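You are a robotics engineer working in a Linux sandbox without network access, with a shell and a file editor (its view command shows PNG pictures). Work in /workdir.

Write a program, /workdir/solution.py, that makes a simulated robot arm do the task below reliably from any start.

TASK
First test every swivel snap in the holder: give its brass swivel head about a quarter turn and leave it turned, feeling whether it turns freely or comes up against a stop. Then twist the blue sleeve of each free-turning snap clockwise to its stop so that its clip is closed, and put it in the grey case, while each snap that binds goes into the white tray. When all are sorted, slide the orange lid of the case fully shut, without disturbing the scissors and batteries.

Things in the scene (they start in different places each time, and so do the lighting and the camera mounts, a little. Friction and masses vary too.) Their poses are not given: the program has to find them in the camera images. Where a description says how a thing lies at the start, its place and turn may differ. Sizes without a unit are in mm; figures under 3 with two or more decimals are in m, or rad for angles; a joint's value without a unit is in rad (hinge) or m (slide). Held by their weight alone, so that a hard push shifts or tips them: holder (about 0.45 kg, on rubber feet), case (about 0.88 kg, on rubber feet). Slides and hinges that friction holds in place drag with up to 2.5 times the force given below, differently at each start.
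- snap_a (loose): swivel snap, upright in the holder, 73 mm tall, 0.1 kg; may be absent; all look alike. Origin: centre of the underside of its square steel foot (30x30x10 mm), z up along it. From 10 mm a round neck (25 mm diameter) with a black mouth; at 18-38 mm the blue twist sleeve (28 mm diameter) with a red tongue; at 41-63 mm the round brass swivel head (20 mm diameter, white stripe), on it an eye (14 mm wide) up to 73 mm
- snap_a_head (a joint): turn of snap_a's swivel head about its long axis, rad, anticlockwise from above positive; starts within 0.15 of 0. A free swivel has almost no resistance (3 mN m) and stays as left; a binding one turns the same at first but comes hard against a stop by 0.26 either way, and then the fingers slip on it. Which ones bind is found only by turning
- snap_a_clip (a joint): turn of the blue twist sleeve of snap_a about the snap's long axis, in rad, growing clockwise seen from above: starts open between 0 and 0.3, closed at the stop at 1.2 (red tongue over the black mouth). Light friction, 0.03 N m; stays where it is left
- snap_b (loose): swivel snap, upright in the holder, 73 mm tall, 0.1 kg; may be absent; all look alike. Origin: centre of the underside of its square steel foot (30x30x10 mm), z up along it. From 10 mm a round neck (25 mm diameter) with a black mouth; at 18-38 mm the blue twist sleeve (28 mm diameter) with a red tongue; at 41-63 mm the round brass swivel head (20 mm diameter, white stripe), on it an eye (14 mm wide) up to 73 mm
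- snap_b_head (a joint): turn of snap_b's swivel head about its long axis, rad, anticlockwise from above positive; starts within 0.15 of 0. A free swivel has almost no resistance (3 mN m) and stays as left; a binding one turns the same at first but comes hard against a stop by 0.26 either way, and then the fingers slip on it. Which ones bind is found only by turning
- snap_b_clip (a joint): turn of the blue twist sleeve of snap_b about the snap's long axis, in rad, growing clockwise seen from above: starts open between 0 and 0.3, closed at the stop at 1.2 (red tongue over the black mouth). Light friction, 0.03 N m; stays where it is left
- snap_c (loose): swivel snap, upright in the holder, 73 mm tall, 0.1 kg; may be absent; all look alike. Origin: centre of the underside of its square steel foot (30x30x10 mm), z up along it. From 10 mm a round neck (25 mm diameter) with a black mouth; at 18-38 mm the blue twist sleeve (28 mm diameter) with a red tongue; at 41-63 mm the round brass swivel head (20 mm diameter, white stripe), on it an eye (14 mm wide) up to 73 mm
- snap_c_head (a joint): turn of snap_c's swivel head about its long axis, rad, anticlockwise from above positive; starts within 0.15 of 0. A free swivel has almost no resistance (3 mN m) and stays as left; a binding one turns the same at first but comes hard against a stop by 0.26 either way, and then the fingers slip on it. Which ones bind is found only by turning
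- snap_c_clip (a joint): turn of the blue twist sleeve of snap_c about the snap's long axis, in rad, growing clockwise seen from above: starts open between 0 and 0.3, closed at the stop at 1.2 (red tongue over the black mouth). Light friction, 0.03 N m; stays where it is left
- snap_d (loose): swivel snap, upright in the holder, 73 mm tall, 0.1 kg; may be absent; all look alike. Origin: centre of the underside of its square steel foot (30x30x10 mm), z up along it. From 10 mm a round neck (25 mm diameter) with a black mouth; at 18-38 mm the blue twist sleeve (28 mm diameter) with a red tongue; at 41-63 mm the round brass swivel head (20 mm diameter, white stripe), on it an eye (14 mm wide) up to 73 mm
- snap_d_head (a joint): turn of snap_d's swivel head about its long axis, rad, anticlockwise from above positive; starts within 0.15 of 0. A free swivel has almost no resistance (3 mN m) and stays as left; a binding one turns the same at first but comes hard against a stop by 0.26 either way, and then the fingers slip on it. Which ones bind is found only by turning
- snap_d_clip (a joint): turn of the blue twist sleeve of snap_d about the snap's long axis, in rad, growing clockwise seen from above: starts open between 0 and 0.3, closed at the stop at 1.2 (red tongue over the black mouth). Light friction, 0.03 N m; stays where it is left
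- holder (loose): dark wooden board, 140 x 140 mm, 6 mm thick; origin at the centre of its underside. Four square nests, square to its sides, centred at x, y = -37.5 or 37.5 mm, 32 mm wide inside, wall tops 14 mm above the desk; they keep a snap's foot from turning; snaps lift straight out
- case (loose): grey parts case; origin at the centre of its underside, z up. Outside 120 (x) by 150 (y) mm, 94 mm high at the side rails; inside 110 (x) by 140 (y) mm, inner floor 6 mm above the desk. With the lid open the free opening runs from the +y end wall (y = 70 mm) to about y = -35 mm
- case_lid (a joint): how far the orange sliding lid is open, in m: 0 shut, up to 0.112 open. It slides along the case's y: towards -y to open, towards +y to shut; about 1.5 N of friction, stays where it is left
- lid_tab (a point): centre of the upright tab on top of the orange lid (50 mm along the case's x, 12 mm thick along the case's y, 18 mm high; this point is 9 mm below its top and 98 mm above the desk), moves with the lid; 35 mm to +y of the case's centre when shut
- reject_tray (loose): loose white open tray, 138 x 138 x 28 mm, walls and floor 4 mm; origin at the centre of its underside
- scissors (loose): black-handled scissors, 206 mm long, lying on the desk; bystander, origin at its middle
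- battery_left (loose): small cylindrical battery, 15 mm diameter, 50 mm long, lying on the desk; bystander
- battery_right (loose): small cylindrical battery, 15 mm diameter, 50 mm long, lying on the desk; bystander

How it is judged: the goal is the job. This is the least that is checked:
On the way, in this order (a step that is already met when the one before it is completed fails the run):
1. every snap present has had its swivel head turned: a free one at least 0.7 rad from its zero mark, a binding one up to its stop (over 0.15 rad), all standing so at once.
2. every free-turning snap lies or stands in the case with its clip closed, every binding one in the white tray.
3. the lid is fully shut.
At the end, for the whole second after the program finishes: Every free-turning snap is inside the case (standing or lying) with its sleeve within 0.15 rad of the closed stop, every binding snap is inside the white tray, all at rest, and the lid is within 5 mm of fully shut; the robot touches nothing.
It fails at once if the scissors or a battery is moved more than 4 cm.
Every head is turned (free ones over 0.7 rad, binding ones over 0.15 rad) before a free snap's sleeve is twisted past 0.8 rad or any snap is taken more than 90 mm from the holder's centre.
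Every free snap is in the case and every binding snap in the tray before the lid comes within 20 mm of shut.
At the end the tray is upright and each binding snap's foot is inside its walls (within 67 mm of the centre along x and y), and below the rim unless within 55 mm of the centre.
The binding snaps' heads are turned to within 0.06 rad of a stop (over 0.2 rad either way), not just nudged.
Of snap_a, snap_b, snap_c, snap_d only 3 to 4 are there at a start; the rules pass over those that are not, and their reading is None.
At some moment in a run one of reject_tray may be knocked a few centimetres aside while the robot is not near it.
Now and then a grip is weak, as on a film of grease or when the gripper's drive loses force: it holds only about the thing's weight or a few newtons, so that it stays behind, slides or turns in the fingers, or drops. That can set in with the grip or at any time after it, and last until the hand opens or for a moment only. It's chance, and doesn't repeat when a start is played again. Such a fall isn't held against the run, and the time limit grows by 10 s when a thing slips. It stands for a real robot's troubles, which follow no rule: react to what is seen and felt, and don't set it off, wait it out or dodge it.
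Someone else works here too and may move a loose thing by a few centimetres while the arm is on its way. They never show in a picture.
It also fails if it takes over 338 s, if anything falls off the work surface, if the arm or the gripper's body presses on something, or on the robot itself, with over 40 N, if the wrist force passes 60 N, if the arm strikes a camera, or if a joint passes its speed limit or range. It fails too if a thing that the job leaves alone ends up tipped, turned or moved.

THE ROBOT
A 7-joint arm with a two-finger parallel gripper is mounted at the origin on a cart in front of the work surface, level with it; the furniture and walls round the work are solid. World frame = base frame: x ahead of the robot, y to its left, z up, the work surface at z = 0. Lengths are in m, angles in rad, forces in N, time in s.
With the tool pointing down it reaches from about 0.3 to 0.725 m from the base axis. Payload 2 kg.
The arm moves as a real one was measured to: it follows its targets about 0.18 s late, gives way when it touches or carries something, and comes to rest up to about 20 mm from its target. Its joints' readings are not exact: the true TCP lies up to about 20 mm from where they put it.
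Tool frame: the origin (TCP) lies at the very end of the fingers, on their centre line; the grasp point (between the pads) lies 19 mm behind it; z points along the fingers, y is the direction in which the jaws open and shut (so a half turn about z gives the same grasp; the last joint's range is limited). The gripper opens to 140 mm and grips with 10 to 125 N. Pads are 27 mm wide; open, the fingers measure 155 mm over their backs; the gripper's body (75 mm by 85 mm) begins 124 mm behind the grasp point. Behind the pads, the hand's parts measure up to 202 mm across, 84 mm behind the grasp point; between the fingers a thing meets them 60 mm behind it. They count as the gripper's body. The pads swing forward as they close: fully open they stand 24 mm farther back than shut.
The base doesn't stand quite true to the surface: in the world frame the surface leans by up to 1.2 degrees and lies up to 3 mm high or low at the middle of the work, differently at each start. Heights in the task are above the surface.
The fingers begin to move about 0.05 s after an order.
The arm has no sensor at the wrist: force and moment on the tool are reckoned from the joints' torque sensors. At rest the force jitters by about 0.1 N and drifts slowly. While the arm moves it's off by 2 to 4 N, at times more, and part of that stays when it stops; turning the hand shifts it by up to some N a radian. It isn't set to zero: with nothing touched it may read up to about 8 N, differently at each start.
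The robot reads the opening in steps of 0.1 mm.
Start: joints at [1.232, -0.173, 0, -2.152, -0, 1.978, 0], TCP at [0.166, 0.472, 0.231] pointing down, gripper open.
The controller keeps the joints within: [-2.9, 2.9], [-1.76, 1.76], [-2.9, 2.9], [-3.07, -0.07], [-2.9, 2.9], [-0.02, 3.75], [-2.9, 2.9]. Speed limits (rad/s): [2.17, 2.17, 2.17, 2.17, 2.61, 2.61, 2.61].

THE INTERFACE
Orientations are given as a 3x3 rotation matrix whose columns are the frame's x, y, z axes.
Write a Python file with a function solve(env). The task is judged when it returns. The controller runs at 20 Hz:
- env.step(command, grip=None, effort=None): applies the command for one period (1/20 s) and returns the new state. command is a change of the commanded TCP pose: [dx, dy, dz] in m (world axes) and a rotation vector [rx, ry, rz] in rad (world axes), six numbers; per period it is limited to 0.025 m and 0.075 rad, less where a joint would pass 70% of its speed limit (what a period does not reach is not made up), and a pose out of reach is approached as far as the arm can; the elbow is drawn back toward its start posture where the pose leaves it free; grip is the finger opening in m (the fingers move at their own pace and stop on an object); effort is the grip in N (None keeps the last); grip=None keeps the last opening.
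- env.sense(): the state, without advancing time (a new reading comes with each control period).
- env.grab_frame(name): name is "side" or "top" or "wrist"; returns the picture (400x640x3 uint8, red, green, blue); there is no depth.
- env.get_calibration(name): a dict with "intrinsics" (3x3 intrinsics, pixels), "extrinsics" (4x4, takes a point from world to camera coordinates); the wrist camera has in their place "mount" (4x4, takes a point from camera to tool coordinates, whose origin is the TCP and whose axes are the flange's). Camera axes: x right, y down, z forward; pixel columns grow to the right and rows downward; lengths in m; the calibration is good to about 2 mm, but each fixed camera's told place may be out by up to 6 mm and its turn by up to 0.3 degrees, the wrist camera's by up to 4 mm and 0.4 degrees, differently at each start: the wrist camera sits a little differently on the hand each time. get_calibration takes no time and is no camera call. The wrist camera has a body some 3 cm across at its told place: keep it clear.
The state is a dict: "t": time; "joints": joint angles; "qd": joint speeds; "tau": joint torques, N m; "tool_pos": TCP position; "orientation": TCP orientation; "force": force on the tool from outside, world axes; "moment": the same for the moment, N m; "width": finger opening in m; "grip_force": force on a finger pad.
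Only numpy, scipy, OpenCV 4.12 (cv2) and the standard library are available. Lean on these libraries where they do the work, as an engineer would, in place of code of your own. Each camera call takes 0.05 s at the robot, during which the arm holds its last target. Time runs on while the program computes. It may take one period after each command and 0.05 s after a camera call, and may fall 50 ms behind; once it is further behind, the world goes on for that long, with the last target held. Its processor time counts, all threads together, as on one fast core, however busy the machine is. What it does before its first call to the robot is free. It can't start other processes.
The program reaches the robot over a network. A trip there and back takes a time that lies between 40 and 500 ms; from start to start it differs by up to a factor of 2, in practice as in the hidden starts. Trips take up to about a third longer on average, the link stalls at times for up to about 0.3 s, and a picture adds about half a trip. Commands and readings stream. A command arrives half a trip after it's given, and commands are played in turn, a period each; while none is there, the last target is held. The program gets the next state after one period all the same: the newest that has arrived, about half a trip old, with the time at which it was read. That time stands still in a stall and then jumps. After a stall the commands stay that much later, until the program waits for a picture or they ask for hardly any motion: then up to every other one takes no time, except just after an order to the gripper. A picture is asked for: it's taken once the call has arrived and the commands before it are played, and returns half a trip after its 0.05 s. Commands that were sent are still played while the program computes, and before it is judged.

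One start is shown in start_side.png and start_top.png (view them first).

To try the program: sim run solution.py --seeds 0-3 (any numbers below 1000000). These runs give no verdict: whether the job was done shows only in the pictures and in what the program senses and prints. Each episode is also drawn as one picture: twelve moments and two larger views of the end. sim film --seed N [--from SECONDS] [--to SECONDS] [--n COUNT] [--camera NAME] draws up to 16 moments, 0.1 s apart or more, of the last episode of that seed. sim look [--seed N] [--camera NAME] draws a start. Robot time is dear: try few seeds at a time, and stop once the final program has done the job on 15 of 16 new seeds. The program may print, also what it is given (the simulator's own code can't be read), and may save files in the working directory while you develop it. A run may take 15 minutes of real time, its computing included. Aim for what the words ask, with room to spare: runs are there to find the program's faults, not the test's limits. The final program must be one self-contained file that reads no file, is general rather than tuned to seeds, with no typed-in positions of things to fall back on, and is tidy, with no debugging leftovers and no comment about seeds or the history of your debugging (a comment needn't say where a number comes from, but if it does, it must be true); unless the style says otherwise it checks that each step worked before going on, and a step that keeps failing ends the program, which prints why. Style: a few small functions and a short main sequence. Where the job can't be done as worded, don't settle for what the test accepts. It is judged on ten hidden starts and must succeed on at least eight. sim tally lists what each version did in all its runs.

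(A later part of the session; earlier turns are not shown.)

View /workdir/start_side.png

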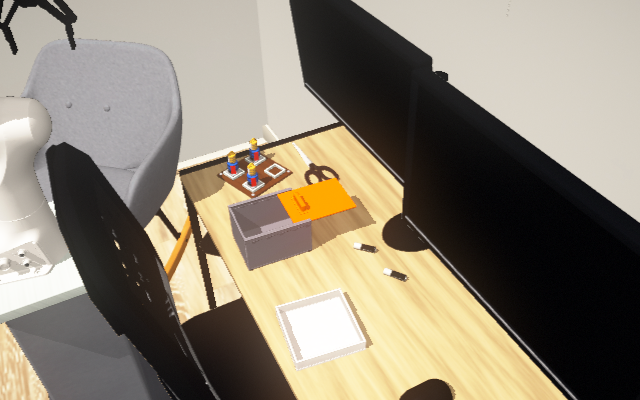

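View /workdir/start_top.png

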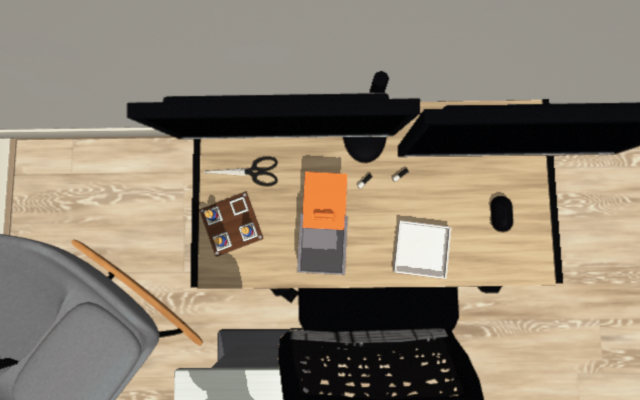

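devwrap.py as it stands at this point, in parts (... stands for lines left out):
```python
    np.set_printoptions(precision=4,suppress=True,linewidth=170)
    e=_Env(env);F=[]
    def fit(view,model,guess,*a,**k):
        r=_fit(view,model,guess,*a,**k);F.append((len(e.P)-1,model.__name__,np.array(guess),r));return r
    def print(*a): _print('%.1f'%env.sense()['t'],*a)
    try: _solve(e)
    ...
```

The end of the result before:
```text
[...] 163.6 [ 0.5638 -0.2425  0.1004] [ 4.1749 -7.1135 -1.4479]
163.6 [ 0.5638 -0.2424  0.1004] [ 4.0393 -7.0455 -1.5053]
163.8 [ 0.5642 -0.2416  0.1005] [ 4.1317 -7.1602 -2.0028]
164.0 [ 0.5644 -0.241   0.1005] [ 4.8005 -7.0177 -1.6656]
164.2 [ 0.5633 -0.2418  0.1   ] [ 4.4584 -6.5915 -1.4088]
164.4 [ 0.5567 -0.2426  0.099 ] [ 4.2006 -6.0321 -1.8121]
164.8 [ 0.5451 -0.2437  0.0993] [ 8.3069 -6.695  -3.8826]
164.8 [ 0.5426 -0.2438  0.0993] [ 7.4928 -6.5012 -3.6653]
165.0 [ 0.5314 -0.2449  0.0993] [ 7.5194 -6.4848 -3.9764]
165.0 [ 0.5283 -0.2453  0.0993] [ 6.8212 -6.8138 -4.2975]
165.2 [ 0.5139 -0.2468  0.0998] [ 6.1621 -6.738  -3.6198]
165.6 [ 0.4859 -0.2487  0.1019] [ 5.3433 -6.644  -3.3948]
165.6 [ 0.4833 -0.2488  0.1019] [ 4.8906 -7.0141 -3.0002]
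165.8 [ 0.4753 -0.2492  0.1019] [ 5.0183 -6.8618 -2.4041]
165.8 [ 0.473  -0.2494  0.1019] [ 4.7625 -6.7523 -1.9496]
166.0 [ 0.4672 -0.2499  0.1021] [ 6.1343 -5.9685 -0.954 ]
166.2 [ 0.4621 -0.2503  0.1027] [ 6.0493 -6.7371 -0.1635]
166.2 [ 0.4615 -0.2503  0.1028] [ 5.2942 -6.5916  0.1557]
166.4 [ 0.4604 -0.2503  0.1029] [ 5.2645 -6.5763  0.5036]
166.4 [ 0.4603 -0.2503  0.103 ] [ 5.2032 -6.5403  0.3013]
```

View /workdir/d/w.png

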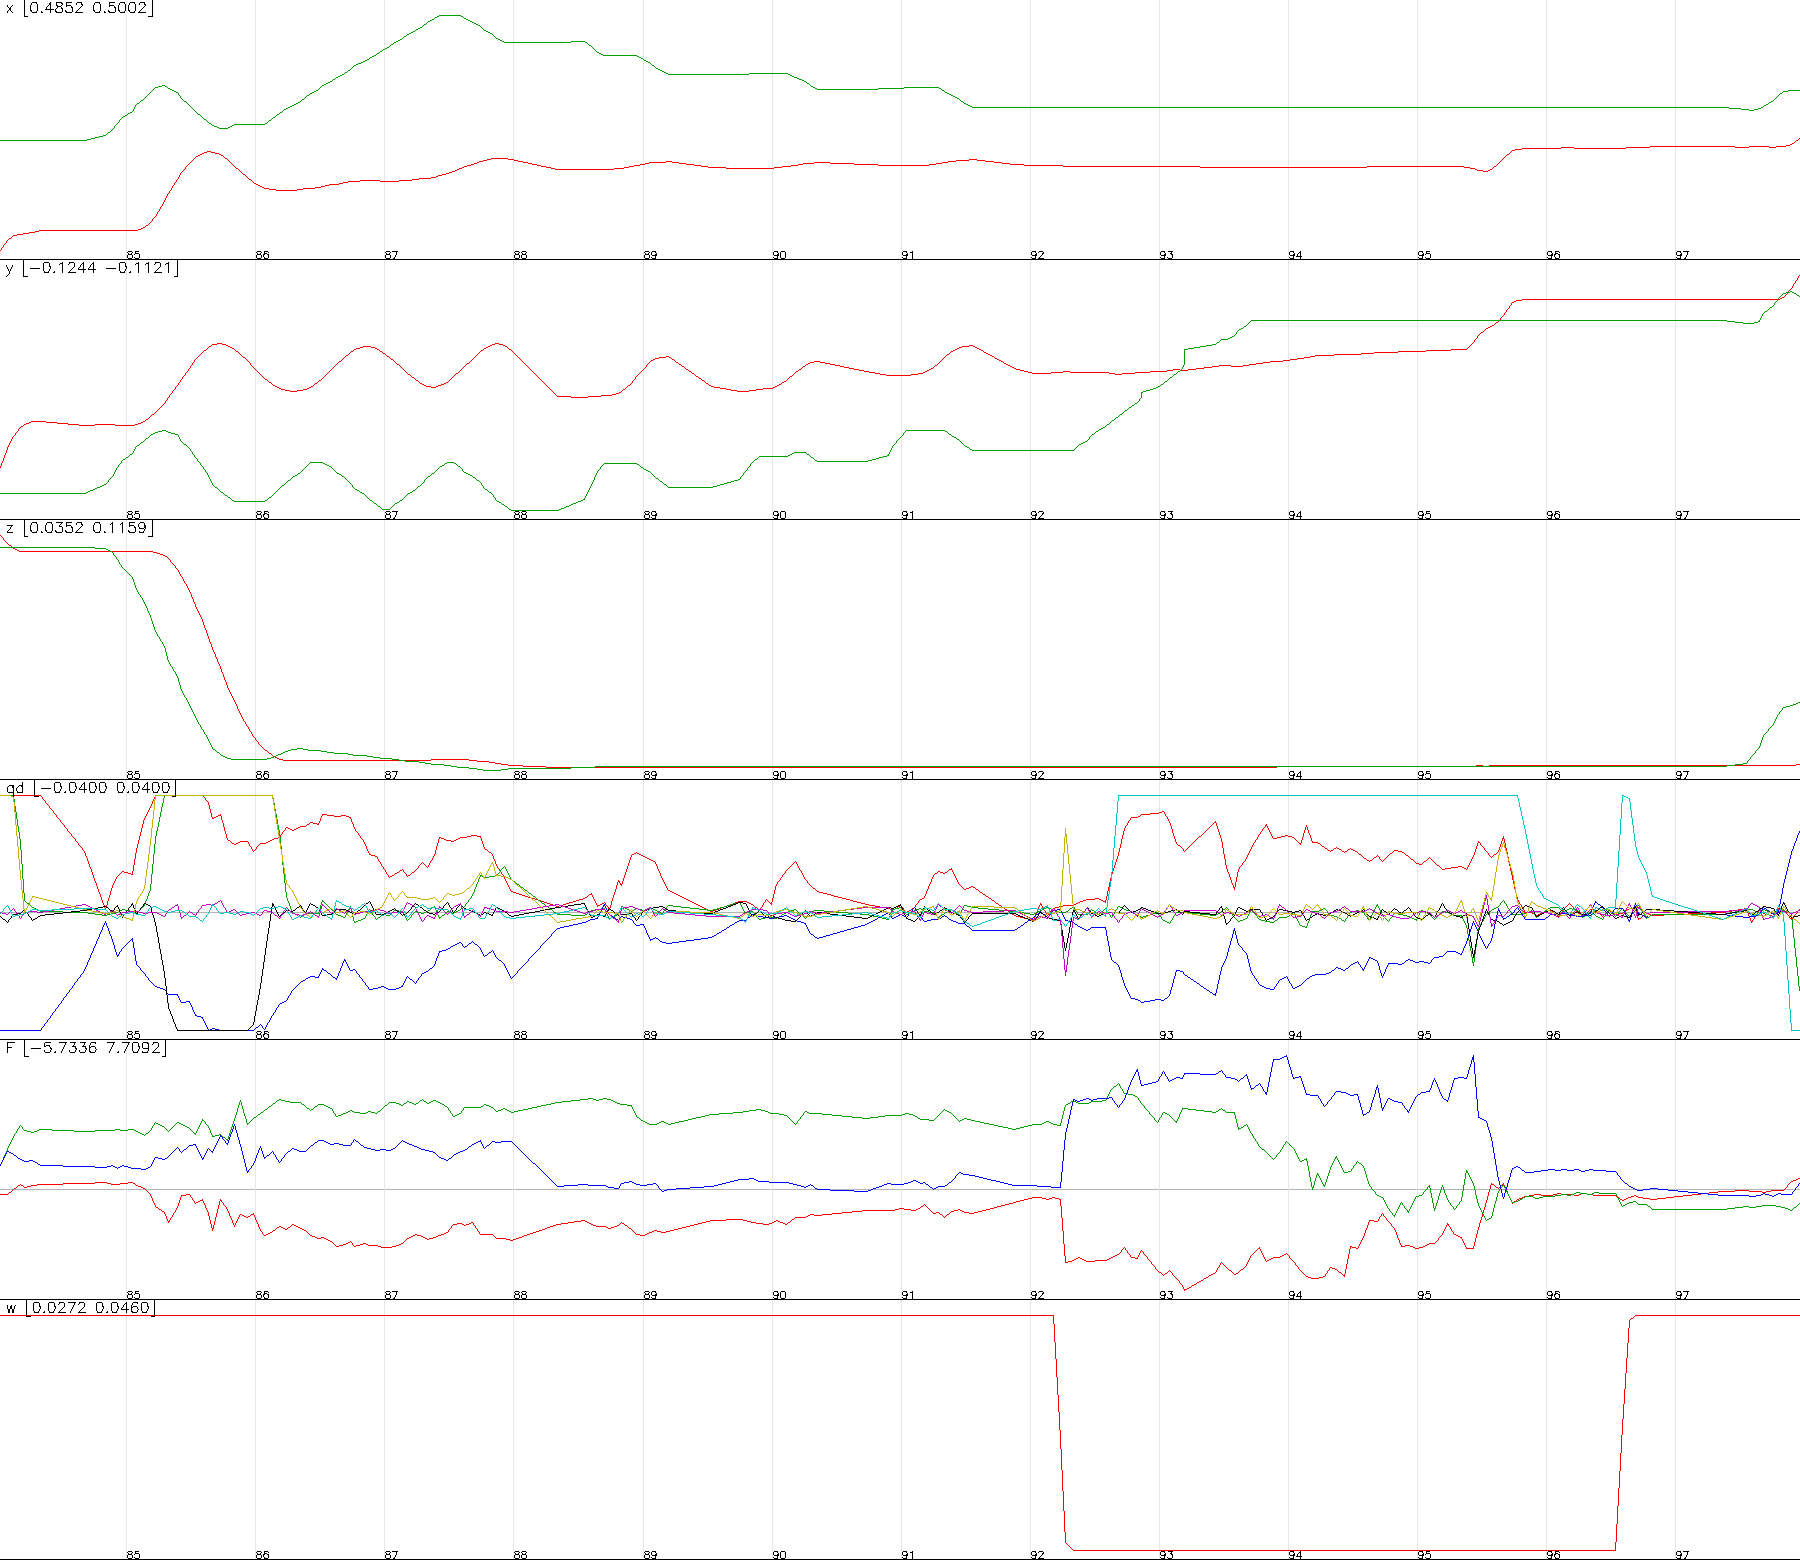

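```bash
cd /workdir; cat > w.py <<'E'
"""Test the swivel snaps, sort them into the case and the tray, and shut the case.

The top camera finds the things roughly.  Whatever the hand touches is measured with the wrist
camera just beforehand, so that the errors of the joint readings cancel.
A pose is (x, y, z, yaw) of a thing's origin.  Lengths are in m and angles in rad, except that
the edge models are written in mm.
"""
import itertools
from collections import deque, namedtuple
from dataclasses import dataclass, field
from functools import partial

import cv2
import numpy as np
from scipy import ndimage, optimize
from scipy.spatial.transform import Rotation

MM = 1e-3
PERIOD = 0.05
LAG = 9                 # periods from a command to the reading that shows it
REACH = 0.75            # with the hand low
HIGH_REACH = 0.71       # with the hand at travelling height
TRAVEL = 175 * MM       # TCP height at which a hanging snap clears the case and the lid's tab
CLEAR = 140 * MM        # the same for the empty hand
HOVER = 100 * MM        # TCP height over a snap's underside that clears its neighbours
OPEN = 46 * MM          # finger opening round a snap
SPRING_BACK = 0.004     # least jump of the last joint when it is let go from a stop
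BUMP_FORCE = 13.0       # N of contact that end a descent
SEEN = 0.28             # least edge score of a thing that is really there

NESTS = np.array([[x, y, 6, 0] for x in (-37.5, 37.5) for y in (-37.5, 37.5)]) * MM
PLAY = 0.07             # how far a foot can turn in its nest
LID_TOP, LID_EDGE, TAB_BACK = 89 * MM, 69 * MM, 29 * MM     # in the case's frame, with the lid shut

Grip = namedtuple("Grip", "height diameter")                # TCP height over the snap's origin
HEAD, SLEEVE, ACROSS = Grip(47 * MM, 20 * MM), Grip(26 * MM, 28 * MM), Grip(6 * MM, 28 * MM)
WARM, BRASS, LIGHT, BLUE, RED = range(5)                    # channels of View.features


class Failure(Exception):
    """A step of the job keeps failing."""


class Dropped(Exception):
    """The fingers have lost what they held."""


@dataclass(eq=False)
class Thing:
    """The holder, the case or the tray."""
    name: str
    model: object           # gives its edges as seen from a point
    pose: np.ndarray
    inside: tuple           # half sizes of the area in which a snap counts as in it
    slots: np.ndarray       # poses in its own frame at which snaps can stand, best first
    contents: list = field(default_factory=list)


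@dataclass(eq=False)
class Snap:
    pose: np.ndarray
    home: Thing = None
    place: np.ndarray = None    # its pose in the frame of its home
    binds: bool = None
    lying: bool = False

    def belongs_to(self, home):
        if self.home:
            self.home.contents.remove(self)
        self.home = home
        if home:
            self.place = np.r_[to_local(home.pose, self.pose[:3]), self.pose[3] - home.pose[3]]
            home.contents.append(self)

    def expected(self):
        return compose(self.home.pose, self.place) if self.home else self.pose


# ---------------------------------------------------------------- geometry

def nearest(angle, period, target=0.0):
    """The angle, give or take whole periods, that is closest to the target."""
    return angle + period * np.round((target - angle) / period)


def azimuth(vector):
    return np.arctan2(vector[1], vector[0])


def heading(angle):
    return np.stack([np.cos(angle), np.sin(angle), np.zeros_like(angle)], -1)


def up(height):
    return np.array([0.0, 0.0, height])


def apart(a, b):
    """Horizontal distance."""
    return np.linalg.norm(a[..., :2] - b[..., :2], axis=-1)


def within(point, reach):
    """The point, drawn in toward the base axis if it lies beyond this reach."""
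    return np.r_[point[:2] * min(1, reach / np.hypot(*point[:2])), point[2]]


def to_world(pose, points):
    return np.asarray(points) @ Rotation.from_euler("z", pose[3]).as_matrix().T + pose[:3]


def to_local(pose, points):
    return (points - pose[:3]) @ Rotation.from_euler("z", pose[3]).as_matrix()


def compose(pose, place):
    return np.r_[to_world(pose, place[:3]), pose[3] + place[3]]


def footprint(pose, lying):
    """Centres of the discs, each as wide as a snap, that cover it as seen from above."""
    return to_world(pose, np.outer([-18, 2, 22] if lying else [0], [MM, 0, 0]))


# ---------------------------------------------------------------- pictures

class View:
    """A picture, as colour ratios that shadows hardly change, and where it was taken from."""

    def __init__(self, image, intrinsics, camera_pose, hidden=None):
        self.eye, self.matrix = camera_pose[:3, 3], intrinsics @ camera_pose[:3, :3].T
        r, g, b = cv2.split(cv2.GaussianBlur(image.astype(np.float32), (0, 0), 0.6))
        warm, redness, yellow = ((p - q) / (p + q + 20) for p, q in ((r, b), (r, g), (g, b)))
        self.features = np.stack([
            warm / 0.2,
            np.minimum(yellow - redness, yellow).clip(0) / 0.25,
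            np.log(r + g + b + 30) / 0.6,
            ((-warm - 0.1) / 0.3).clip(0, 1),
            ((redness - 0.3) / 0.25).clip(0, 1) * (yellow < 0.25)])
        if hidden is not None:
            self.features[:, hidden] = np.nan

    def project(self, points):
        pixels = (points - self.eye) @ self.matrix.T
        return pixels[..., :2] / pixels[..., 2:]

    def pixel_size(self, point):
        return np.linalg.norm(self.eye - point[:3]) / np.linalg.norm(self.matrix[1])

    def on_level(self, pixels, height):
        """The points at this height that the pixels show."""
        rays = np.insert(np.asarray(pixels, float), 2, 1, axis=-1) @ np.linalg.inv(self.matrix).T
        return self.eye + rays * (height - self.eye[2]) / rays[..., 2:]

    def sample(self, channel, points):
        """A feature at rows of world points; NaN outside the picture and behind the fingers."""
        return cv2.remap(self.features[channel], self.project(points).astype(np.float32), None,
                         cv2.INTER_LINEAR, borderValue=np.nan)


def blobs(mask, least):
    """Pixel lists of the mask's connected parts, largest first."""
    _, labels, stats, _ = cv2.connectedComponentsWithStats(mask.astype(np.uint8))
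    areas = stats[:, cv2.CC_STAT_AREA]
    return [np.argwhere(labels == i)[:, ::-1] for i in np.argsort(-areas) if i > 0 and areas[i] >= least]


def finger_mask(intrinsics, mount, width, shape):
    """The pixels that the fingers cover at this opening."""
    pad = [(-13.5, 0, 0), (-13.5, 8, 0), (13.5, 0, 0), (-19, 12, -70), (19, 0, -130)]
    links = [(-16, 6, -72), (-15, 27, -78), (-15, 46, -140), (19, 46, -130), (19, 0, -130)]
    mask = np.zeros(shape, np.uint8)
    for side, part in itertools.product((-1, 1), np.array([pad, links]) * MM):
        corners = ((part + [0, width / 2, 0]) * [1, side, 1] - mount[:3, 3]) @ mount[:3, :3] @ intrinsics.T
        cv2.fillConvexPoly(mask, cv2.convexHull((corners[:, :2] / corners[:, 2:]).astype(np.int32)), 1)
    return cv2.dilate(mask, np.ones((7, 7), np.uint8)) > 0


def calibrated_mount(image, intrinsics, mount, width):
    """The wrist camera's mount, shifted so that the wide-open pads' corners lie where they are seen."""
    grey, rays = image.astype(np.float32).mean(2), []
    middle = np.array([-13.5, 0, -24]) * MM
    for side in (1, -1):
        told = intrinsics @ mount[:3, :3].T @ (middle + [0, side * width / 2, 0] - mount[:3, 3])
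        u, v = np.round(told[:2] / told[2]).astype(int)
        patch = grey[v - 20:v + 30, u - 25:u + 26][:, ::side]
        background = np.median(patch[:5], axis=0)
        cover = (background - patch) / (background - np.percentile(patch, 3))
        row = np.argmax((cover > 0.6).sum(1) > 5)
        column = np.flatnonzero(cover[row + 5] > 0.6).max()
        top = row + 3.5 - cover[row - 4:row + 4, column - 7:column - 2].sum(0).mean()
        edge = column - 3.5 + cover[row + 3:row + 7, column - 3:column + 5].sum(1).mean()
        ray = mount[:3, :3] @ np.linalg.solve(intrinsics, [u + side * (edge - 25), v - 20 + top, 1])
        rays.append(ray / ray[2])
    calibrated = mount.copy()
    calibrated[:3, 3] = middle - np.mean(rays, 0) * width / (rays[0][1] - rays[1][1])
    print('mount', (calibrated - mount)[:3, 3] * 1e3)  #D
    if not np.linalg.norm(calibrated - mount) < 10 * MM:
        raise Failure("the wrist camera does not show the fingertips where they should be")
    return calibrated


# ---------------------------------------------------------------- edge models
# A model gives a list of (channel, sign, points, outward normals).  The sign says whether the
# feature is higher (+1) or lower (-1) on the inner side of the edge.

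def rectangle(half_x, half_y, heights, centre=(0, 0), count=20):
    """Points and normals on the +x, +y, -x and -y sides, each side at its own height."""
    normals = np.repeat(heading(np.arange(4) * np.pi / 2), count, axis=0)
    along = np.cross(up(1), normals) * np.tile(np.linspace(-0.88, 0.88, count), 4)[:, None]
    points = (normals + along) * [half_x, half_y, 0] + [*centre, 0]
    points[:, 2] = np.repeat(np.broadcast_to(heights, 4), count)
    return np.array([points * MM, normals])


def arc(radius, height, middle, half_angle, count):
    normals = heading(middle + np.linspace(-half_angle, half_angle, count))
    return (radius * normals + up(height)) * MM, normals


def outline(half_x, half_y, top, eye):
    """The silhouette of a box: the foot of the walls that face the eye, the top of the others."""
    facing = np.r_[eye[:2], -eye[:2]] > np.array([half_x, half_y] * 2) * MM
    return rectangle(half_x, half_y, np.where(facing, 0, top))


def holder_edges(eye):
    board = outline(70, 70, 6, eye)
    nests = np.hstack([rectangle(21, 21, 14, nest[:2] / MM, 4) for nest in NESTS])
    return [(WARM, 1, *board), (LIGHT, -1, *board), (WARM, -1, *nests), (LIGHT, 1, *nests)]


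def tray_edges(eye):
    return [(WARM, -1, *outline(69, 69, 28, eye))]


def case_edges(eye, opening=105 * MM):
    """Its silhouette and its inner rim, but for the -y end, and the rear ends of its rails."""
    heights = (94, 86, 94, 86)
    outer, inner = (sides[:, sides[1, :, 1] > -0.5]
                    for sides in (outline(60, 75, heights, eye), rectangle(52.5, 70, heights)))
    free = inner[0, :, 1] > LID_EDGE - opening
    rail_ends = np.array([(side * x, -75, 94) for side in (-1, 1) for x in (56, 57, 58)]) * MM
    return [(WARM, -1, *outer), (LIGHT, -1, *inner[:, free]), (WARM, 1, *inner[:, ~free]),
            (WARM, -1, rail_ends, np.array([0, -1, 0]))]


def standing_edges(eye):
    near = azimuth(eye)
    return [(BRASS, 1, *arc(10, 63, near + np.pi, 1.7, 20)), (LIGHT, 1, *arc(10, 63, near, 1.3, 14)),
            (BLUE, 1, *arc(14, 38, near + np.pi / 2, 0.6, 8)), (BLUE, 1, *arc(14, 38, near - np.pi / 2, 0.6, 8))]


def lying_edges(eye):
    """A snap on its side, head toward +x, with the origin on the ground 33 mm from its foot's end."""
    return [(BLUE, 1, *rectangle(10, 14, (22, 14, 22, 14), (-5, 0), 8)),
            (BRASS, 1, *rectangle(11, 10, 16, (19, 0), 5)),
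            (WARM, -1, *rectangle(5, 15, 28, (-28, 0), 3))]


def edge_score(view, edges, poses, gap):
    """For each pose, the mean contrast (at most 1) across the model's edges."""
    cos, sin = np.cos(poses[:, 3:]), np.sin(poses[:, 3:])

    def sample(channel, points):
        x, y, z = points.T
        turned = np.stack([cos * x - sin * y, sin * x + cos * y, 0 * cos + z], -1)
        return view.sample(channel, turned + poses[:, None, :3])

    contrast = np.hstack([sign * (sample(channel, points - gap * normals) - sample(channel, points + gap * normals))
                          for channel, sign, points, normals in edges if len(points)])
    seen = np.isfinite(contrast).sum(1)
    return np.nansum(np.tanh(contrast), 1) / np.maximum(seen, 0.4 * contrast.shape[1])


def grid_search(view, model, guess, shift, turn, step):
    """Poses on a grid round the guess, best first."""
    def steps(span, size):
        return size * np.arange(-np.ceil(span / size), np.ceil(span / size) + 1)

    poses = guess + np.array(list(itertools.product(steps(shift, step), steps(shift, step), [0],
                                                    steps(turn, step / 0.06))))
    gap = max(0.8 * step, 1.5 * view.pixel_size(guess))
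    return poses[np.argsort(-edge_score(view, model(to_local(guess, view.eye)), poses, gap))]


def refine(view, model, pose, step, turning, rise):
    """Improve a pose from a grid with this step to a fraction of a pixel; return it and its score."""
    pixel = view.pixel_size(pose)
    while step > 2 * pixel:
        pose = grid_search(view, model, pose, 1.5 * step, turning * step / 0.06, step / 2)[0]
        step /= 2
    edges = model(to_local(pose, view.eye))
    ray = (view.eye - pose[:3]) / (view.eye[2] - pose[2])
    axes = pixel * np.array([[1, 0, 0, 0], [0, 1, 0, 0], [*(4 * ray), 0], [0, 0, 0, 15]])[[True, True, rise, turning]]
    for gap in (2.5 * pixel, 1.3 * pixel) if rise else (1.3 * pixel,):
        best = optimize.minimize(
            lambda x: -edge_score(view, edges, (pose + x @ axes)[None], gap)[0], np.zeros(len(axes)),
            method="Nelder-Mead",
            options={"initial_simplex": np.eye(len(axes) + 1, len(axes)), "xatol": 0.05, "fatol": 1})
        pose = pose + best.x @ axes
    return pose, -best.fun


def fit(view, model, guess, shift, turn=0.0, rise=False):
    """The pose within shift and turn of the guess at which the model matches best, and its score.

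    With rise, the height is fitted too, from the apparent size.
    """
    step = max(min(shift / 6, 6 * MM), view.pixel_size(guess))
    poses, fits = grid_search(view, model, guess, shift, turn, step), []
    for _ in range(3 if shift > 30 * MM else 1):
        fits.append(refine(view, model, poses[0], step, turn > 0, rise))
        poses = poses[apart(poses, poses[0]) > 2.5 * step]
    return max(fits, key=lambda found: found[1])


def track(view, thing, shift, rise=False):
    """Update a thing's pose from a picture; return whether it is seen."""
    pose, score = fit(view, thing.model, thing.pose, shift, 4 * shift + 0.04, rise)
    if shift > .02: print('  track', thing.name, pose, '%.2f moved %.3f' % (score, apart(pose, thing.pose)))  #D
    if score > SEEN:
        thing.pose = pose
    return score > SEEN


# ---------------------------------------------------------------- reading the pictures

def survey(view):
    """The holder, the case and the tray, as roughly placed by the top camera's picture."""
    warm, brass, light, blue, _ = view.features
    ground = view.on_level(np.dstack(np.indices(warm.shape)[::-1]), 0.0)
    near = (ground[..., 0] > 0.3) & (apart(ground, up(0)) < 0.85)

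    def rectangles(mask, height):
        for blob in blobs(ndimage.binary_opening(mask & near, iterations=5), 300)[:4]:
            centre, sides, angle = cv2.minAreaRect(view.on_level(blob, height)[:, :2].astype(np.float32))
            yield np.array([*centre, 0, np.radians(angle) + (sides[0] > sides[1]) * np.pi / 2])

    def best_of(name, model, guesses, shift):
        fits = [fit(view, model, guess, shift, 0.1) for guess in guesses]
        pose, score = max(fits, key=lambda found: found[1], default=(None, 0))
        print('survey', name, pose, score)  #D
        if score < SEEN:
            raise Failure(f"the top camera does not show the {name}")
        return pose

    def slots(xs, ys, z):
        return np.array(list(itertools.product(xs, ys, [z], [0]))) * MM

    sleeves = [view.on_level(blob, 38 * MM).mean(0) for blob in blobs(near & (blue > 0.3), 3)]
    middles = [(np.min(sleeves, 0) + np.max(sleeves, 0))[:2] / 2] if sleeves else []
    holder = best_of("holder", holder_edges, [np.r_[middle, 0, yaw] for middle in middles
                                              for yaw in np.arange(-4, 4) * np.pi / 16], 0.025)
    desk = np.median(warm[near & (light > np.median(light[near]))])
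    lids = [lid + [0, 0, 0, flip] for lid in rectangles((warm > desk + 0.5) & (brass > 0.3), LID_TOP)
            for flip in (0, np.pi)]
    case = best_of("case", case_edges, [compose(lid, [0, 0.11, 0, 0]) for lid in lids], 0.02)
    white = (warm < desk - 0.4) & (light > np.median(light[near]) - 0.3)
    tray = best_of("tray", tray_edges, [tray for tray in rectangles(white, 14 * MM) if apart(tray, case) > 0.1], 0.012)
    return (Thing("holder", holder_edges, holder, (75 * MM, 75 * MM), NESTS),
            Thing("case", case_edges, case, (55 * MM, 70 * MM), slots((20, -20, 0), (38, -5, 17), 6)),
            Thing("tray", tray_edges, tray, (55 * MM, 55 * MM), slots((30, -30, 0), (30, -30, 0), 4)))


def mark_angle(view, snap, radius, heights, span, response):
    """How far a mark on the camera's side of a nested snap stands anticlockwise of its mouth."""
    angles = azimuth(view.eye - snap.pose[:3]) + np.arange(-span, span, 0.01)
    points = snap.pose[:3] + MM * np.array([radius * heading(angles) + up(z) for z in heights])
    strength = ndimage.gaussian_filter1d(np.nan_to_num(response(points)).mean(0), 3)
    broad = ndimage.uniform_filter1d(strength, 40)
    parts, _ = ndimage.label(strength >= (broad.max() + np.median(strength)) / 2)
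    mark = parts == parts[np.argmax(np.where(parts > 0, broad, -np.inf))]
    return nearest(angles[mark].mean() - snap.home.pose[3] - np.pi, 2 * np.pi)


def stripe_angle(view, snap):
    return mark_angle(view, snap, 10.2, range(49, 60, 2), 0.9,
                      lambda points: view.sample(LIGHT, points) - abs(view.sample(WARM, points)))


def tongue_angle(view, snap):
    return mark_angle(view, snap, 15.5, range(21, 34, 2), 1.6, partial(view.sample, RED))


def lid_opening(view, case):
    """How far the lid is open, from where its orange front edge is seen."""
    ys = np.arange(-60, 85, 0.25) * MM
    points = np.stack(np.broadcast_arrays(np.arange(-44, 45, 4)[:, None] * MM, ys, LID_TOP), -1)
    warm = view.sample(WARM, to_world(case.pose, points))
    fall = ndimage.gaussian_filter1d(np.nan_to_num(warm[:, :-10] - warm[:, 10:]).mean(0), 2)
    if fall.max() < 0.4:
        raise Failure("the lid's front edge is not in view")
    return LID_EDGE - ys[5 + np.argmax(fall)]


def support_under(view, pixel, things):
    """The point under a sleeve seen at this pixel, on the lid, in one of the things or on the desk."""
    holder, case, tray = things

    def under(height):
        return view.on_level(pixel, height + 22 * MM) - up(22 * MM)

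    on_lid = under(case.pose[2] + LID_TOP)
    if (abs(to_local(case.pose, on_lid)[:2] - [0, -112 * MM]) < [60 * MM, 72 * MM]).all():
        return on_lid
    for thing in things:
        point = under(thing.pose[2] + thing.slots[0, 2])
        if (abs(to_local(thing.pose, point)[:2]) < np.add(thing.inside, 10 * MM)).all():
            return point
    return under(min(things, key=lambda thing: apart(thing.pose, point)).pose[2])


def stray_sleeves(view, things):
    """Points under the blue sleeves in a picture that belong to no snap whose place is known."""
    blue = (view.features[BLUE] > 0.5).astype(np.uint8)
    for snap in (snap for thing in things for snap in thing.contents):
        pose = snap.expected()
        ends = to_world(pose, MM * np.array([(-12, 0, 14), (2, 0, 14)] if snap.lying else [up(18), up(38)]))
        cv2.line(blue, *np.round(view.project(ends)).astype(int).tolist(), 0, int(38 * MM / view.pixel_size(pose)))
    whole = ndimage.binary_closing(blue, iterations=4)
    return [support_under(view, blob.mean(0), things) for blob in blobs(whole, 70)]


# ---------------------------------------------------------------- the arm

class Arm:
    """Moves the hand, pointing down, and trims out the error that joint friction leaves."""

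    def __init__(self, env):
        self.env, self.state = env, env.sense()
        self.goal, self.rotation = self.state["tool_pos"].copy(), self.state["orientation"].copy()
        self.trail = deque([self.state] * 4, maxlen=4)
        self.pending = deque([np.zeros(3)] * LAG, maxlen=LAG)       # shifts not yet seen in the readings
        self.holding = False
        calibration = env.get_calibration("wrist")
        self.intrinsics = calibration["intrinsics"]
        self.mount = calibrated_mount(env.grab_frame("wrist"), self.intrinsics, calibration["mount"],
                                      self.state["width"])

    @property
    def yaw(self):
        """The hand's heading; the wrist camera sits on the opposite side."""
        return nearest(azimuth(self.rotation[:, 0]), 2 * np.pi, self.state["joints"][0])

    @property
    def position(self):
        return self.state["tool_pos"]

    def step(self, shift=(0, 0, 0), turn=(0, 0, 0), **gripper):
        self.state = self.env.step(np.r_[shift, turn], **gripper)
        self.rotation = Rotation.from_rotvec(turn).as_matrix() @ self.rotation
        self.trail.append(self.state)
        self.pending.append(np.array(shift, float))
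        if self.holding and self.state["width"] < 2.5 * MM:
            self.holding = False
            raise Dropped

    def trim(self, slack=0.0):
        """A shift against the error that will be left when the commands under way are played."""
        error = self.goal - self.position - np.sum(self.pending, 0)
        return 0.5 * (error - error.clip(-slack, slack)).clip(-4 * MM, 4 * MM)

    def move(self, position, yaw=None, speed=0.25, pressing=False, until=lambda: False):
        """Go in a straight line; stop early and return False as soon as until() holds."""
        path, turn = position - self.goal, up(0 if yaw is None else yaw - self.yaw)
        plumb = Rotation.from_euler("z", self.yaw).as_matrix() @ np.diag([1, -1, -1])
        turn += Rotation.from_matrix(plumb @ self.rotation.T).as_rotvec()
        length = np.linalg.norm(path)
        duration = max(1.5 * length / speed, 1.15 * np.linalg.norm(turn), 3 * np.sqrt(length), 0.2)
        phase = np.linspace(0, 1, int(duration / PERIOD) + 1)
        trimmed = (abs(path) < 8 * MM) & (not pressing)
        for share in np.diff(phase ** 2 * (3 - 2 * phase)):
            trim = self.trim() * trimmed
            self.goal = self.goal + share * path
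            self.step(share * path + trim, share * turn)
            if until():
                return False
        return True

    def rise(self, height, speed=0.2):
        if height > self.goal[2] + MM:
            self.move(within(np.r_[self.goal[:2], height], REACH - 0.01), speed=speed)

    def descend(self, position, speed=0.1, pressing=False):
        """Move down; stop and return False if the hand bumps into something."""
        before = self.state["force"][2]
        return self.move(position, speed=speed, pressing=pressing,
                         until=lambda: self.state["force"][2] - before > BUMP_FORCE)

    def still(self):
        old = self.trail[0]
        return (self.state["t"] - old["t"] > 0.1 and np.linalg.norm(self.position - old["tool_pos"]) < 0.4 * MM
                and abs(self.state["joints"][6] - old["joints"][6]) < 0.004)

    def rest(self):
        """Wait until the hand stands still."""
        for count in range(40):
            self.step()
            if count >= LAG - 3 and self.still():
                return

    def settle(self, tolerance=1.1 * MM):
        """Trim until the hand stands at its goal; the height may be twice as far out."""
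        before = self.state["force"]
        for count in range(70):
            self.step(self.trim() * ([1, 1, 1] if count >= LAG else [1, 1, 0]))
            there = (abs(self.goal - self.position) < tolerance * np.array([1, 1, 2])).all()
            if (count >= 5 and there and self.still()) or np.linalg.norm(self.state["force"] - before) > BUMP_FORCE:
                return

    def grip(self, width, effort=None):
        """Move the fingers and return the opening at which they stop."""
        self.step(grip=width, effort=effort)
        for count in range(50):
            self.step()
            old = self.trail[0]
            stopped = abs(self.state["width"] - old["width"]) < 0.15 * MM and self.state["t"] > old["t"] + 0.1
            if stopped and (count >= 12 or abs(self.state["width"] - width) < MM):
                break
        return self.state["width"]

    def twist(self, width, angle, rate=0.5):
        """Pinch at this opening, turn about the vertical and let go; return whether a stop was felt.

        The torque reading is too rough for this.  A stop winds up the last joint, which then
        springs forward when the fingers open.
        """
        self.grip(width, 10)
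        count = int(np.ceil(abs(angle) / rate / PERIOD))
        for _ in range(count):
            self.step(self.trim(1.5 * MM) * [0.5, 0.5, 0], up(angle / count))
        self.rest()
        self.rest()
        wound = self.state["joints"][6]
        gf = self.state["grip_force"]  #D
        self.grip(OPEN)
        print('   twist %.2f gf %.1f dq %.4f' % (angle, gf, np.sign(angle) * (wound - self.state["joints"][6])))  #D
        return np.sign(angle) * (wound - self.state["joints"][6]) > SPRING_BACK

    def look(self):
        image = self.env.grab_frame("wrist")
        self.pending.extend([np.zeros(3)] * LAG)
        self.step()
        tool = np.eye(4)
        tool[:3, :3], tool[:3, 3] = self.state["orientation"], self.position
        hidden = finger_mask(self.intrinsics, self.mount, self.state["width"], image.shape[:2])
        return View(image, self.intrinsics, tool @ self.mount, hidden)

    def look_from(self, position, yaw):
        self.move(within(position, HIGH_REACH), yaw)
        self.rest()
        return self.look()


# ---------------------------------------------------------------- finding things with the wrist camera

def locate(arm, thing, vantage, yaw):
    """Look at a thing from a point in its own frame, until it is found about where it was expected."""
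    for _ in range(4):
        expected = thing.pose
        view = arm.look_from(to_world(expected, vantage), yaw)
        if not track(view, thing, 0.09, rise=True):
            vantage = vantage + up(0.03)
        elif apart(thing.pose, expected) < 0.03:
            return view
    raise Failure(f"the wrist camera cannot find the {thing.name}")


def find_snaps(arm, holder):
    """The snaps in the holder, whose frame is turned so that their mouths face its -x side."""
    view = locate(arm, holder, to_local(holder.pose, holder.pose[:3] + [0.07, 0, TRAVEL]), 0.0)
    fits = [fit(view, standing_edges, compose(holder.pose, nest), 4 * MM) for nest in NESTS]
    snaps = [Snap(pose) for pose, score in fits if score > SEEN]
    if len(snaps) < 3:
        raise Failure(f"only {len(snaps)} snaps are seen in the holder")
    angles = np.radians(np.arange(0, 360, 5))
    rings = np.array([snap.pose[:3] + (15.5 * heading(angles) + up(z)) * MM for snap in snaps for z in (26, 30, 34)])
    mouths = np.angle(np.nansum(view.sample(RED, rings) * np.exp(1j * angles))) - 1.05
    holder.pose[3] = nearest(holder.pose[3], np.pi / 2, nearest(mouths - np.pi, 2 * np.pi))
    print('snaps', np.round([f[1] for f in fits], 2), nearest(mouths - np.pi - holder.pose[3], 2 * np.pi), holder.pose[3])  #D
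    for snap in snaps:
        snap.belongs_to(holder)
    return snaps


def sight(arm, snap, from_above=False):
    """Take a picture and update the poses of a snap and its home; None if it is not there."""
    view = arm.look()
    if snap.home:
        track(view, snap.home, 0.06 if from_above else 0.01, rise=from_above)
    model, turn = (lying_edges, 0.3) if snap.lying else (standing_edges, 0.0)
    pose, score = fit(view, model, snap.expected(), 9 * MM, turn)
    if score < SEEN:
        print('not seen', score)  #D
        return None
    snap.pose = pose
    return view


def find_stray(arm, snap, things):
    """Search for a snap that got away: first under the hand, then round each of the things."""
    snap.belongs_to(None)
    arm.rise(things[1].pose[2] + TRAVEL)
    arm.step(grip=0.12)
    for middle in [arm.goal] + sorted((thing.pose for thing in things), key=lambda pose: apart(pose, arm.goal)):
        for _ in range(3):
            yaw = azimuth(middle)
            view = arm.look_from(np.r_[middle[:2], arm.goal[2]] + 0.05 * heading(yaw), yaw)
            for thing in things:
                if apart(thing.pose, middle) < 0.15:
                    track(view, thing, 0.06)
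            spots = sorted(stray_sleeves(view, things), key=lambda spot: apart(spot, middle))
            print('  strays', spots)  #D
            if not spots or apart(spots[0], middle) > 0.15:
                break
            if apart(spots[0], middle) < 0.03:
                standing = fit(view, standing_edges, np.r_[spots[0], 0], 12 * MM)
                lying = fit(view, lying_edges, np.r_[spots[0], 0], 15 * MM, np.pi)
                print('  stray fits', standing, lying)  #D
                snap.lying = lying[1] > standing[1]
                snap.pose = (lying if snap.lying else standing)[0]
                return
            middle = spots[0]
    raise Failure("a snap got away and cannot be found")


# ---------------------------------------------------------------- handling a snap

def centre_on(arm, snap, grip):
    """Bring the open fingers round a snap that has just been sighted; return the last picture."""
    for _ in range(4):
        if not arm.descend(snap.pose[:3] + up(grip.height)):
            return None
        arm.settle()
        view = sight(arm, snap)
        print('   off', (snap.pose[:3] + up(grip.height) - arm.position) * 1e3)  #D
        if view is None or apart(snap.pose, arm.position) < 2 * MM:
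            return view
    return view if apart(snap.pose, arm.position) < 4 * MM else None


def approach(arm, snap, grip, turn):
    """Come down round a snap, with the hand turned this far from the heading of its home."""
    for _ in range(3):
        above = snap.expected()[:3] + up(HOVER)
        arm.rise(above[2])
        arm.step(grip=OPEN)
        arm.move(np.r_[above[:2], arm.goal[2]], turn + (snap.home.pose[3] if snap.home else 0))
        arm.rest()
        if sight(arm, snap, from_above=True):
            if apart(snap.pose, arm.position) > 7 * MM:
                arm.move(np.r_[snap.pose[:2], arm.goal[2]])
                arm.settle(3 * MM)
            view = centre_on(arm, snap, grip)
            if view:
                return view
    raise Failure("the fingers cannot be brought round a snap")


def regrip(arm, snap, grip, turn):
    """After a turn, shift the open fingers as far as is needed for the next grip on that snap."""
    target, yaw = snap.pose[:3] + up(grip.height), snap.home.pose[3] + turn
    if abs(yaw - arm.yaw) > 0.4 or apart(target, arm.position) > 2 * MM or abs(target[2] - arm.goal[2]) > 5 * MM:
        arm.move(target, yaw, speed=0.1)
        if not centre_on(arm, snap, grip):
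            approach(arm, snap, grip, turn)


def test_head(arm, snap):
    """Give the swivel head a quarter turn, or turn it up to its stop, and note which it was.

    A head binds if it is seen standing at the stop, and the stop is felt or withstands a second grip.
    """
    angle, was_at_stop = stripe_angle(approach(arm, snap, HEAD, -0.2), snap), False
    for _ in range(6):
        turn = 0.4 if was_at_stop else min(np.pi / 2 - angle, 0.8 - min(angle, 0))
        felt_stop = arm.twist(HEAD.diameter - 1.1 * MM, turn)
        angle = stripe_angle(sight(arm, snap) or approach(arm, snap, HEAD, angle), snap)
        print('  head %.2f' % angle, felt_stop, snap.home.pose)  #D
        at_stop = 0.22 < angle < 0.47
        if angle > 1.25 or (at_stop and (felt_stop or was_at_stop)):
            snap.binds = at_stop
            return
        was_at_stop = at_stop
        regrip(arm, snap, HEAD, angle - 0.2)
    raise Failure("a swivel head neither turns nor comes up against a stop")


def close_clip(arm, snap):
    """Twist the sleeve just past its stop, with a grip that slips before the holder turns."""
    angle = tongue_angle(approach(arm, snap, SLEEVE, 1.15), snap)
    for squeeze in np.array([0.6, 0.9, 1.2, 1.2]) * MM:
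        arm.twist(SLEEVE.diameter - squeeze, -(angle + PLAY + 0.1))
        angle = tongue_angle(sight(arm, snap) or approach(arm, snap, SLEEVE, angle / 2), snap)
        print('  clip %.2f' % angle, snap.home.pose)  #D
        if angle < 0.02:
            return
        regrip(arm, snap, SLEEVE, angle)
    raise Failure("a sleeve does not turn to its stop")


def free_slot(box, lying, yaw):
    """The first slot at which a snap with this heading is clear of the walls and the others, and in reach."""
    low, high = box.slots[:, :2].min(0) - 3 * MM, box.slots[:, :2].max(0) + 3 * MM
    room = 38 * MM if box.name == "case" else 50 * MM

    def shortfall(slot):
        spots = footprint(np.r_[slot[:3], yaw - box.pose[3]], lying)
        crowding = [room - apart(spots, taken).min()
                    for snap in box.contents for taken in footprint(snap.place, snap.lying)]
        outside = abs(spots[:, :2] - spots[:, :2].clip(low, high)).max()
        return max(crowding + [0]) + 2 * outside + 0.7 * max(0, apart(compose(box.pose, slot), up(0)) - HIGH_REACH)

    return min(box.slots, key=shortfall)


def lower_into(arm, snap, grip, box):
    """Bring the snap in the fingers down onto a free slot of the box."""
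    if box.name == "case":
        yaw = nearest(box.pose[3] + np.pi / 2, np.pi)
    else:                       # side on: the fingers hide little, and the wrist points away from the monitors
        yaw = azimuth(box.pose) - 1.2
    for _ in range(3):
        locate(arm, box, np.r_[box.slots.mean(0)[:2], TRAVEL], yaw)
        aligned = nearest(box.pose[3], np.pi / 2, yaw) if snap.lying or box.name == "case" else yaw
        slot = free_slot(box, snap.lying, aligned)
        arm.move(within(to_world(box.pose, slot[:3] + up(TRAVEL - 15 * MM)), REACH - 0.01), aligned)
        arm.settle(2.5 * MM)
        track(arm.look(), box, 0.01)
        height = grip.height
        if snap.lying and box.name == "case":
            height = 28 * MM    # the knuckles must stay above the rails
        elif not snap.lying and arm.state["width"] < grip.diameter - 6 * MM:
            height += 25 * MM   # it has slid down to a thinner part
        target = to_world(box.pose, slot[:3] + up(height))
        if arm.descend(target + up(6 * MM)):
            arm.settle(2 * MM)
            arm.descend(target - up(5 * MM), speed=0.03)
        if arm.position[2] < target[2] + 30 * MM:
            arm.rest()
            print('  place', (arm.position - target) * 1e3, slot, np.hypot(*target[:2]))  #D
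            snap.pose = np.r_[to_world(box.pose, slot[:3]), arm.yaw]
            return
        arm.rise(box.pose[2] + TRAVEL)
    raise Failure(f"the way down into the {box.name} is blocked")


def carry(arm, snap, grip, box):
    """Grip the snap between the fingers and set it down in the box; return whether it stands there."""
    if abs(arm.grip(0, 40) - grip.diameter) > 8 * MM:
        arm.grip(OPEN)
        return False
    snap.belongs_to(None)
    arm.holding = True
    try:
        arm.rise(arm.goal[2] + 12 * MM, speed=0.03)
        arm.rise(box.pose[2] + TRAVEL)
        lower_into(arm, snap, grip, box)
    except Dropped:
        print("A snap slipped out of the fingers.")
        return False
    arm.holding = False
    arm.grip(grip.diameter + 9 * MM)
    arm.rise(box.pose[2] + CLEAR, speed=0.15)
    arm.rest()
    snap.belongs_to(box)
    if snap.lying or not sight(arm, snap):
        return False
    slot = snap.place  #D
    snap.belongs_to(box)
    print('  stands', (snap.place - slot)[:2] * 1e3)  #D
    return True


def sort_snap(arm, snap, box, things):
    """Take a snap from the holder to its box, and fetch it again if it gets away."""
    holder, nest = snap.home, snap.place
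    if snap.binds:
        grip, turn = SLEEVE, 1.05       # leaves the head at its stop; the tongue is between the pads
        approach(arm, snap, grip, turn)
    else:
        grip, turn = HEAD, 0.0          # keeps the wide part of the hand above the case
        close_clip(arm, snap)
        regrip(arm, snap, grip, turn)
    first_grip = grip
    for _ in range(4):
        if carry(arm, snap, grip, box):
            return
        find_stray(arm, snap, things)
        if (abs(to_local(box.pose, footprint(snap.pose, snap.lying))[:, :2]) < box.inside).all() \
                and snap.pose[2] < box.pose[2] + 20 * MM:
            snap.belongs_to(box)
            return
        if not snap.lying and apart(snap.pose, compose(holder.pose, nest)) < 5 * MM:
            grip = first_grip
            snap.belongs_to(holder)
            approach(arm, snap, grip, turn)
        else:
            grip = ACROSS if snap.lying else HEAD
            approach(arm, snap, grip, nearest(snap.pose[3], np.pi, azimuth(snap.pose)) if snap.lying else 0.0)
    raise Failure(f"a snap keeps getting away on its way to the {box.name}")


# ---------------------------------------------------------------- the lid

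def measure_lid(arm, case, opening):
    """Update the case's pose, given about how far its lid is open, and return how far exactly."""
    arm.rest()
    view = arm.look()
    case.model = partial(case_edges, opening=opening)
    if not track(view, case, 25 * MM):
        raise Failure("the case is lost from view")
    print('  lid %.4f' % lid_opening(view, case), to_local(case.pose, arm.position), arm.state['force'])  #D
    return lid_opening(view, case)


def push_lid(arm, case, opening):
    """Slide the lid in short strokes, bearing down on it so that the case does not slide instead."""
    start, forward = case.pose, heading(case.pose[3] + np.pi / 2)
    arm.descend(arm.goal - up(18 * MM), speed=0.04, pressing=True)
    longest = 20 * MM
    for _ in range(9):
        stroke, before = min(opening + 1.5 * MM, longest), case.pose
        arm.move(arm.goal + stroke * forward, speed=0.05, pressing=True)
        previous, opening = opening, measure_lid(arm, case, max(opening - stroke, 0))
        if apart(case.pose, start) > 20 * MM:
            raise Failure("the case slides away instead of its lid")
        if opening < 1.2 * MM or (opening < 3.5 * MM and previous - opening < 0.5 * MM):
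            break
        if apart(case.pose, before) > 5 * MM:
            arm.descend(arm.goal - up(6 * MM), pressing=True)
            longest = 12 * MM
        else:
            longest = 35 * MM
    arm.move(arm.goal - 6 * MM * forward + up(12 * MM), pressing=True)


def shut_lid(arm, case):
    """Set the closed fingers on the lid behind its tab and push until it is seen to be shut."""
    arm.rise(case.pose[2] + CLEAR)
    arm.step(grip=0, effort=40)
    yaw = nearest(case.pose[3], np.pi, -np.pi / 2)
    opening = lid_opening(locate(arm, case, np.array([-55, 0, 160]) * MM, yaw), case)
    print('lid', opening)  #D
    for _ in range(3):
        behind = to_world(case.pose, [0, TAB_BACK - opening - 17 * MM, LID_TOP + 8 * MM])
        arm.move(behind + up(32 * MM), nearest(case.pose[3], np.pi, yaw))
        arm.settle(3 * MM)
        opening = measure_lid(arm, case, opening)
        behind = to_world(case.pose, [0, TAB_BACK - opening - 17 * MM, LID_TOP + 8 * MM])
        if apart(behind, arm.position) < 6 * MM and arm.descend(behind, speed=0.06):
            arm.settle(2.5 * MM)
            push_lid(arm, case, opening)
            arm.rise(case.pose[2] + CLEAR)
            opening = measure_lid(arm, case, 0.0)
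            if opening < 3.5 * MM:
                return
        arm.rise(case.pose[2] + CLEAR)
    raise Failure("the lid does not shut")


def solve(env):
    try:
        arm = Arm(env)
        arm.step(grip=OPEN)
        top = env.get_calibration("top")
        things = survey(View(env.grab_frame("top"), top["intrinsics"], np.linalg.inv(top["extrinsics"])))
        holder, case, tray = things
        snaps = find_snaps(arm, holder)
        for snap in snaps:
            test_head(arm, snap)
        for snap in sorted(snaps, key=lambda snap: not snap.binds):
            sort_snap(arm, snap, tray if snap.binds else case, things)
        shut_lid(arm, case)
        print(f"Done: {len(case.contents)} in the case, {len(tray.contents)} in the tray, lid shut.")
    except Failure as failure:
        print(f"Stopped: {failure}.")
E
sed -i 's/F.append((len(e.P)-1,model.__name__/F.append((len(e.P)-1,getattr(model,"func",model).__name__/' devwrap.py
cat > a.py <<'E'
from show import *
import time
for f in ['1684','1685']:
    cal,L,P,F=load('d/r%s.pkl'%f)
    t=time.time();th=survey(wv(cal,P[1]));print(time.time()-t)
    for j,nm,g,(po,sc) in F:
        if nm[:4] in('case','tray') and j>1 and P[j][2]['t']<160:
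            t=time.time();r=fit(wv(cal,P[j]),case_edges if nm[0]=='c' else tray_edges,g,.09,.4,True);print('%.1f'%P[j][2]['t'],po,round(sc,2),r,'%.2fs'%(time.time()-t))
E
python3 a.py
```

```text
mount [ 3.0902  1.2315 -1.0619]
survey holder [ 0.5076 -0.0258  0.     -0.2603] 0.6765266524420844
survey case [ 0.4587 -0.234   0.      1.6834] 0.5517672584170387
survey tray [ 0.5135 -0.4897  0.      1.4239] 0.5408994674682617
0.35587406158447266
68.0 [ 0.5726 -0.5287 -0.0017  1.4078] 0.46 (array([ 0.5727, -0.5286, -0.0023,  1.4064]), np.float64(0.5020572533041744)) 0.18s
69.2 [ 0.5728 -0.5285 -0.0017  1.4032] 0.45 (array([ 0.5726, -0.5286, -0.0009,  1.4085]), np.float64(0.492383066813151)) 0.11s
106.2 [ 0.4626 -0.2503  0.0044  1.6635] 0.58 (array([ 0.4623, -0.2502,  0.0049,  1.6658]), np.float64(0.6050011434672792)) 0.24s
142.1 [ 0.4615 -0.2506  0.0042  1.6674] 0.62 (array([ 0.4613, -0.2507,  0.0046,  1.6658]), np.float64(0.6624434211037376)) 0.22s
152.9 [ 0.3946 -0.2566  0.0019  1.6925] 0.26 (array([ 0.461 , -0.2496,  0.0021,  1.6676]), np.float64(0.698034878434806)) 0.24s
154.3 [ 0.3909 -0.2571  0.0031  1.6651] 0.27 (array([ 0.4609, -0.2505,  0.0021,  1.6667]), np.float64(0.7095258118676357)) 0.24s
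155.8 [ 0.4612 -0.2515  0.003   1.6654] 0.66 (array([ 0.4609, -0.2515,  0.0023,  1.666 ]), np.float64(0.7279780554392982)) 0.23s
mount [-0.0853  1.3357  2.9973]
survey holder [ 0.5072 -0.1422  0.      0.108 ] 0.21223953035142687
Traceback (most recent call last):
  File "/workdir/a.py", line 5, in <module>
    t=time.time();th=survey(wv(cal,P[1]));print(time.time()-t)
                     ~~~~~~^^^^^^^^^^^^^^
  File "<string>", line 353, in survey
  File "<string>", line 345, in best_of
show.Failure: the top camera does not show the holder
```

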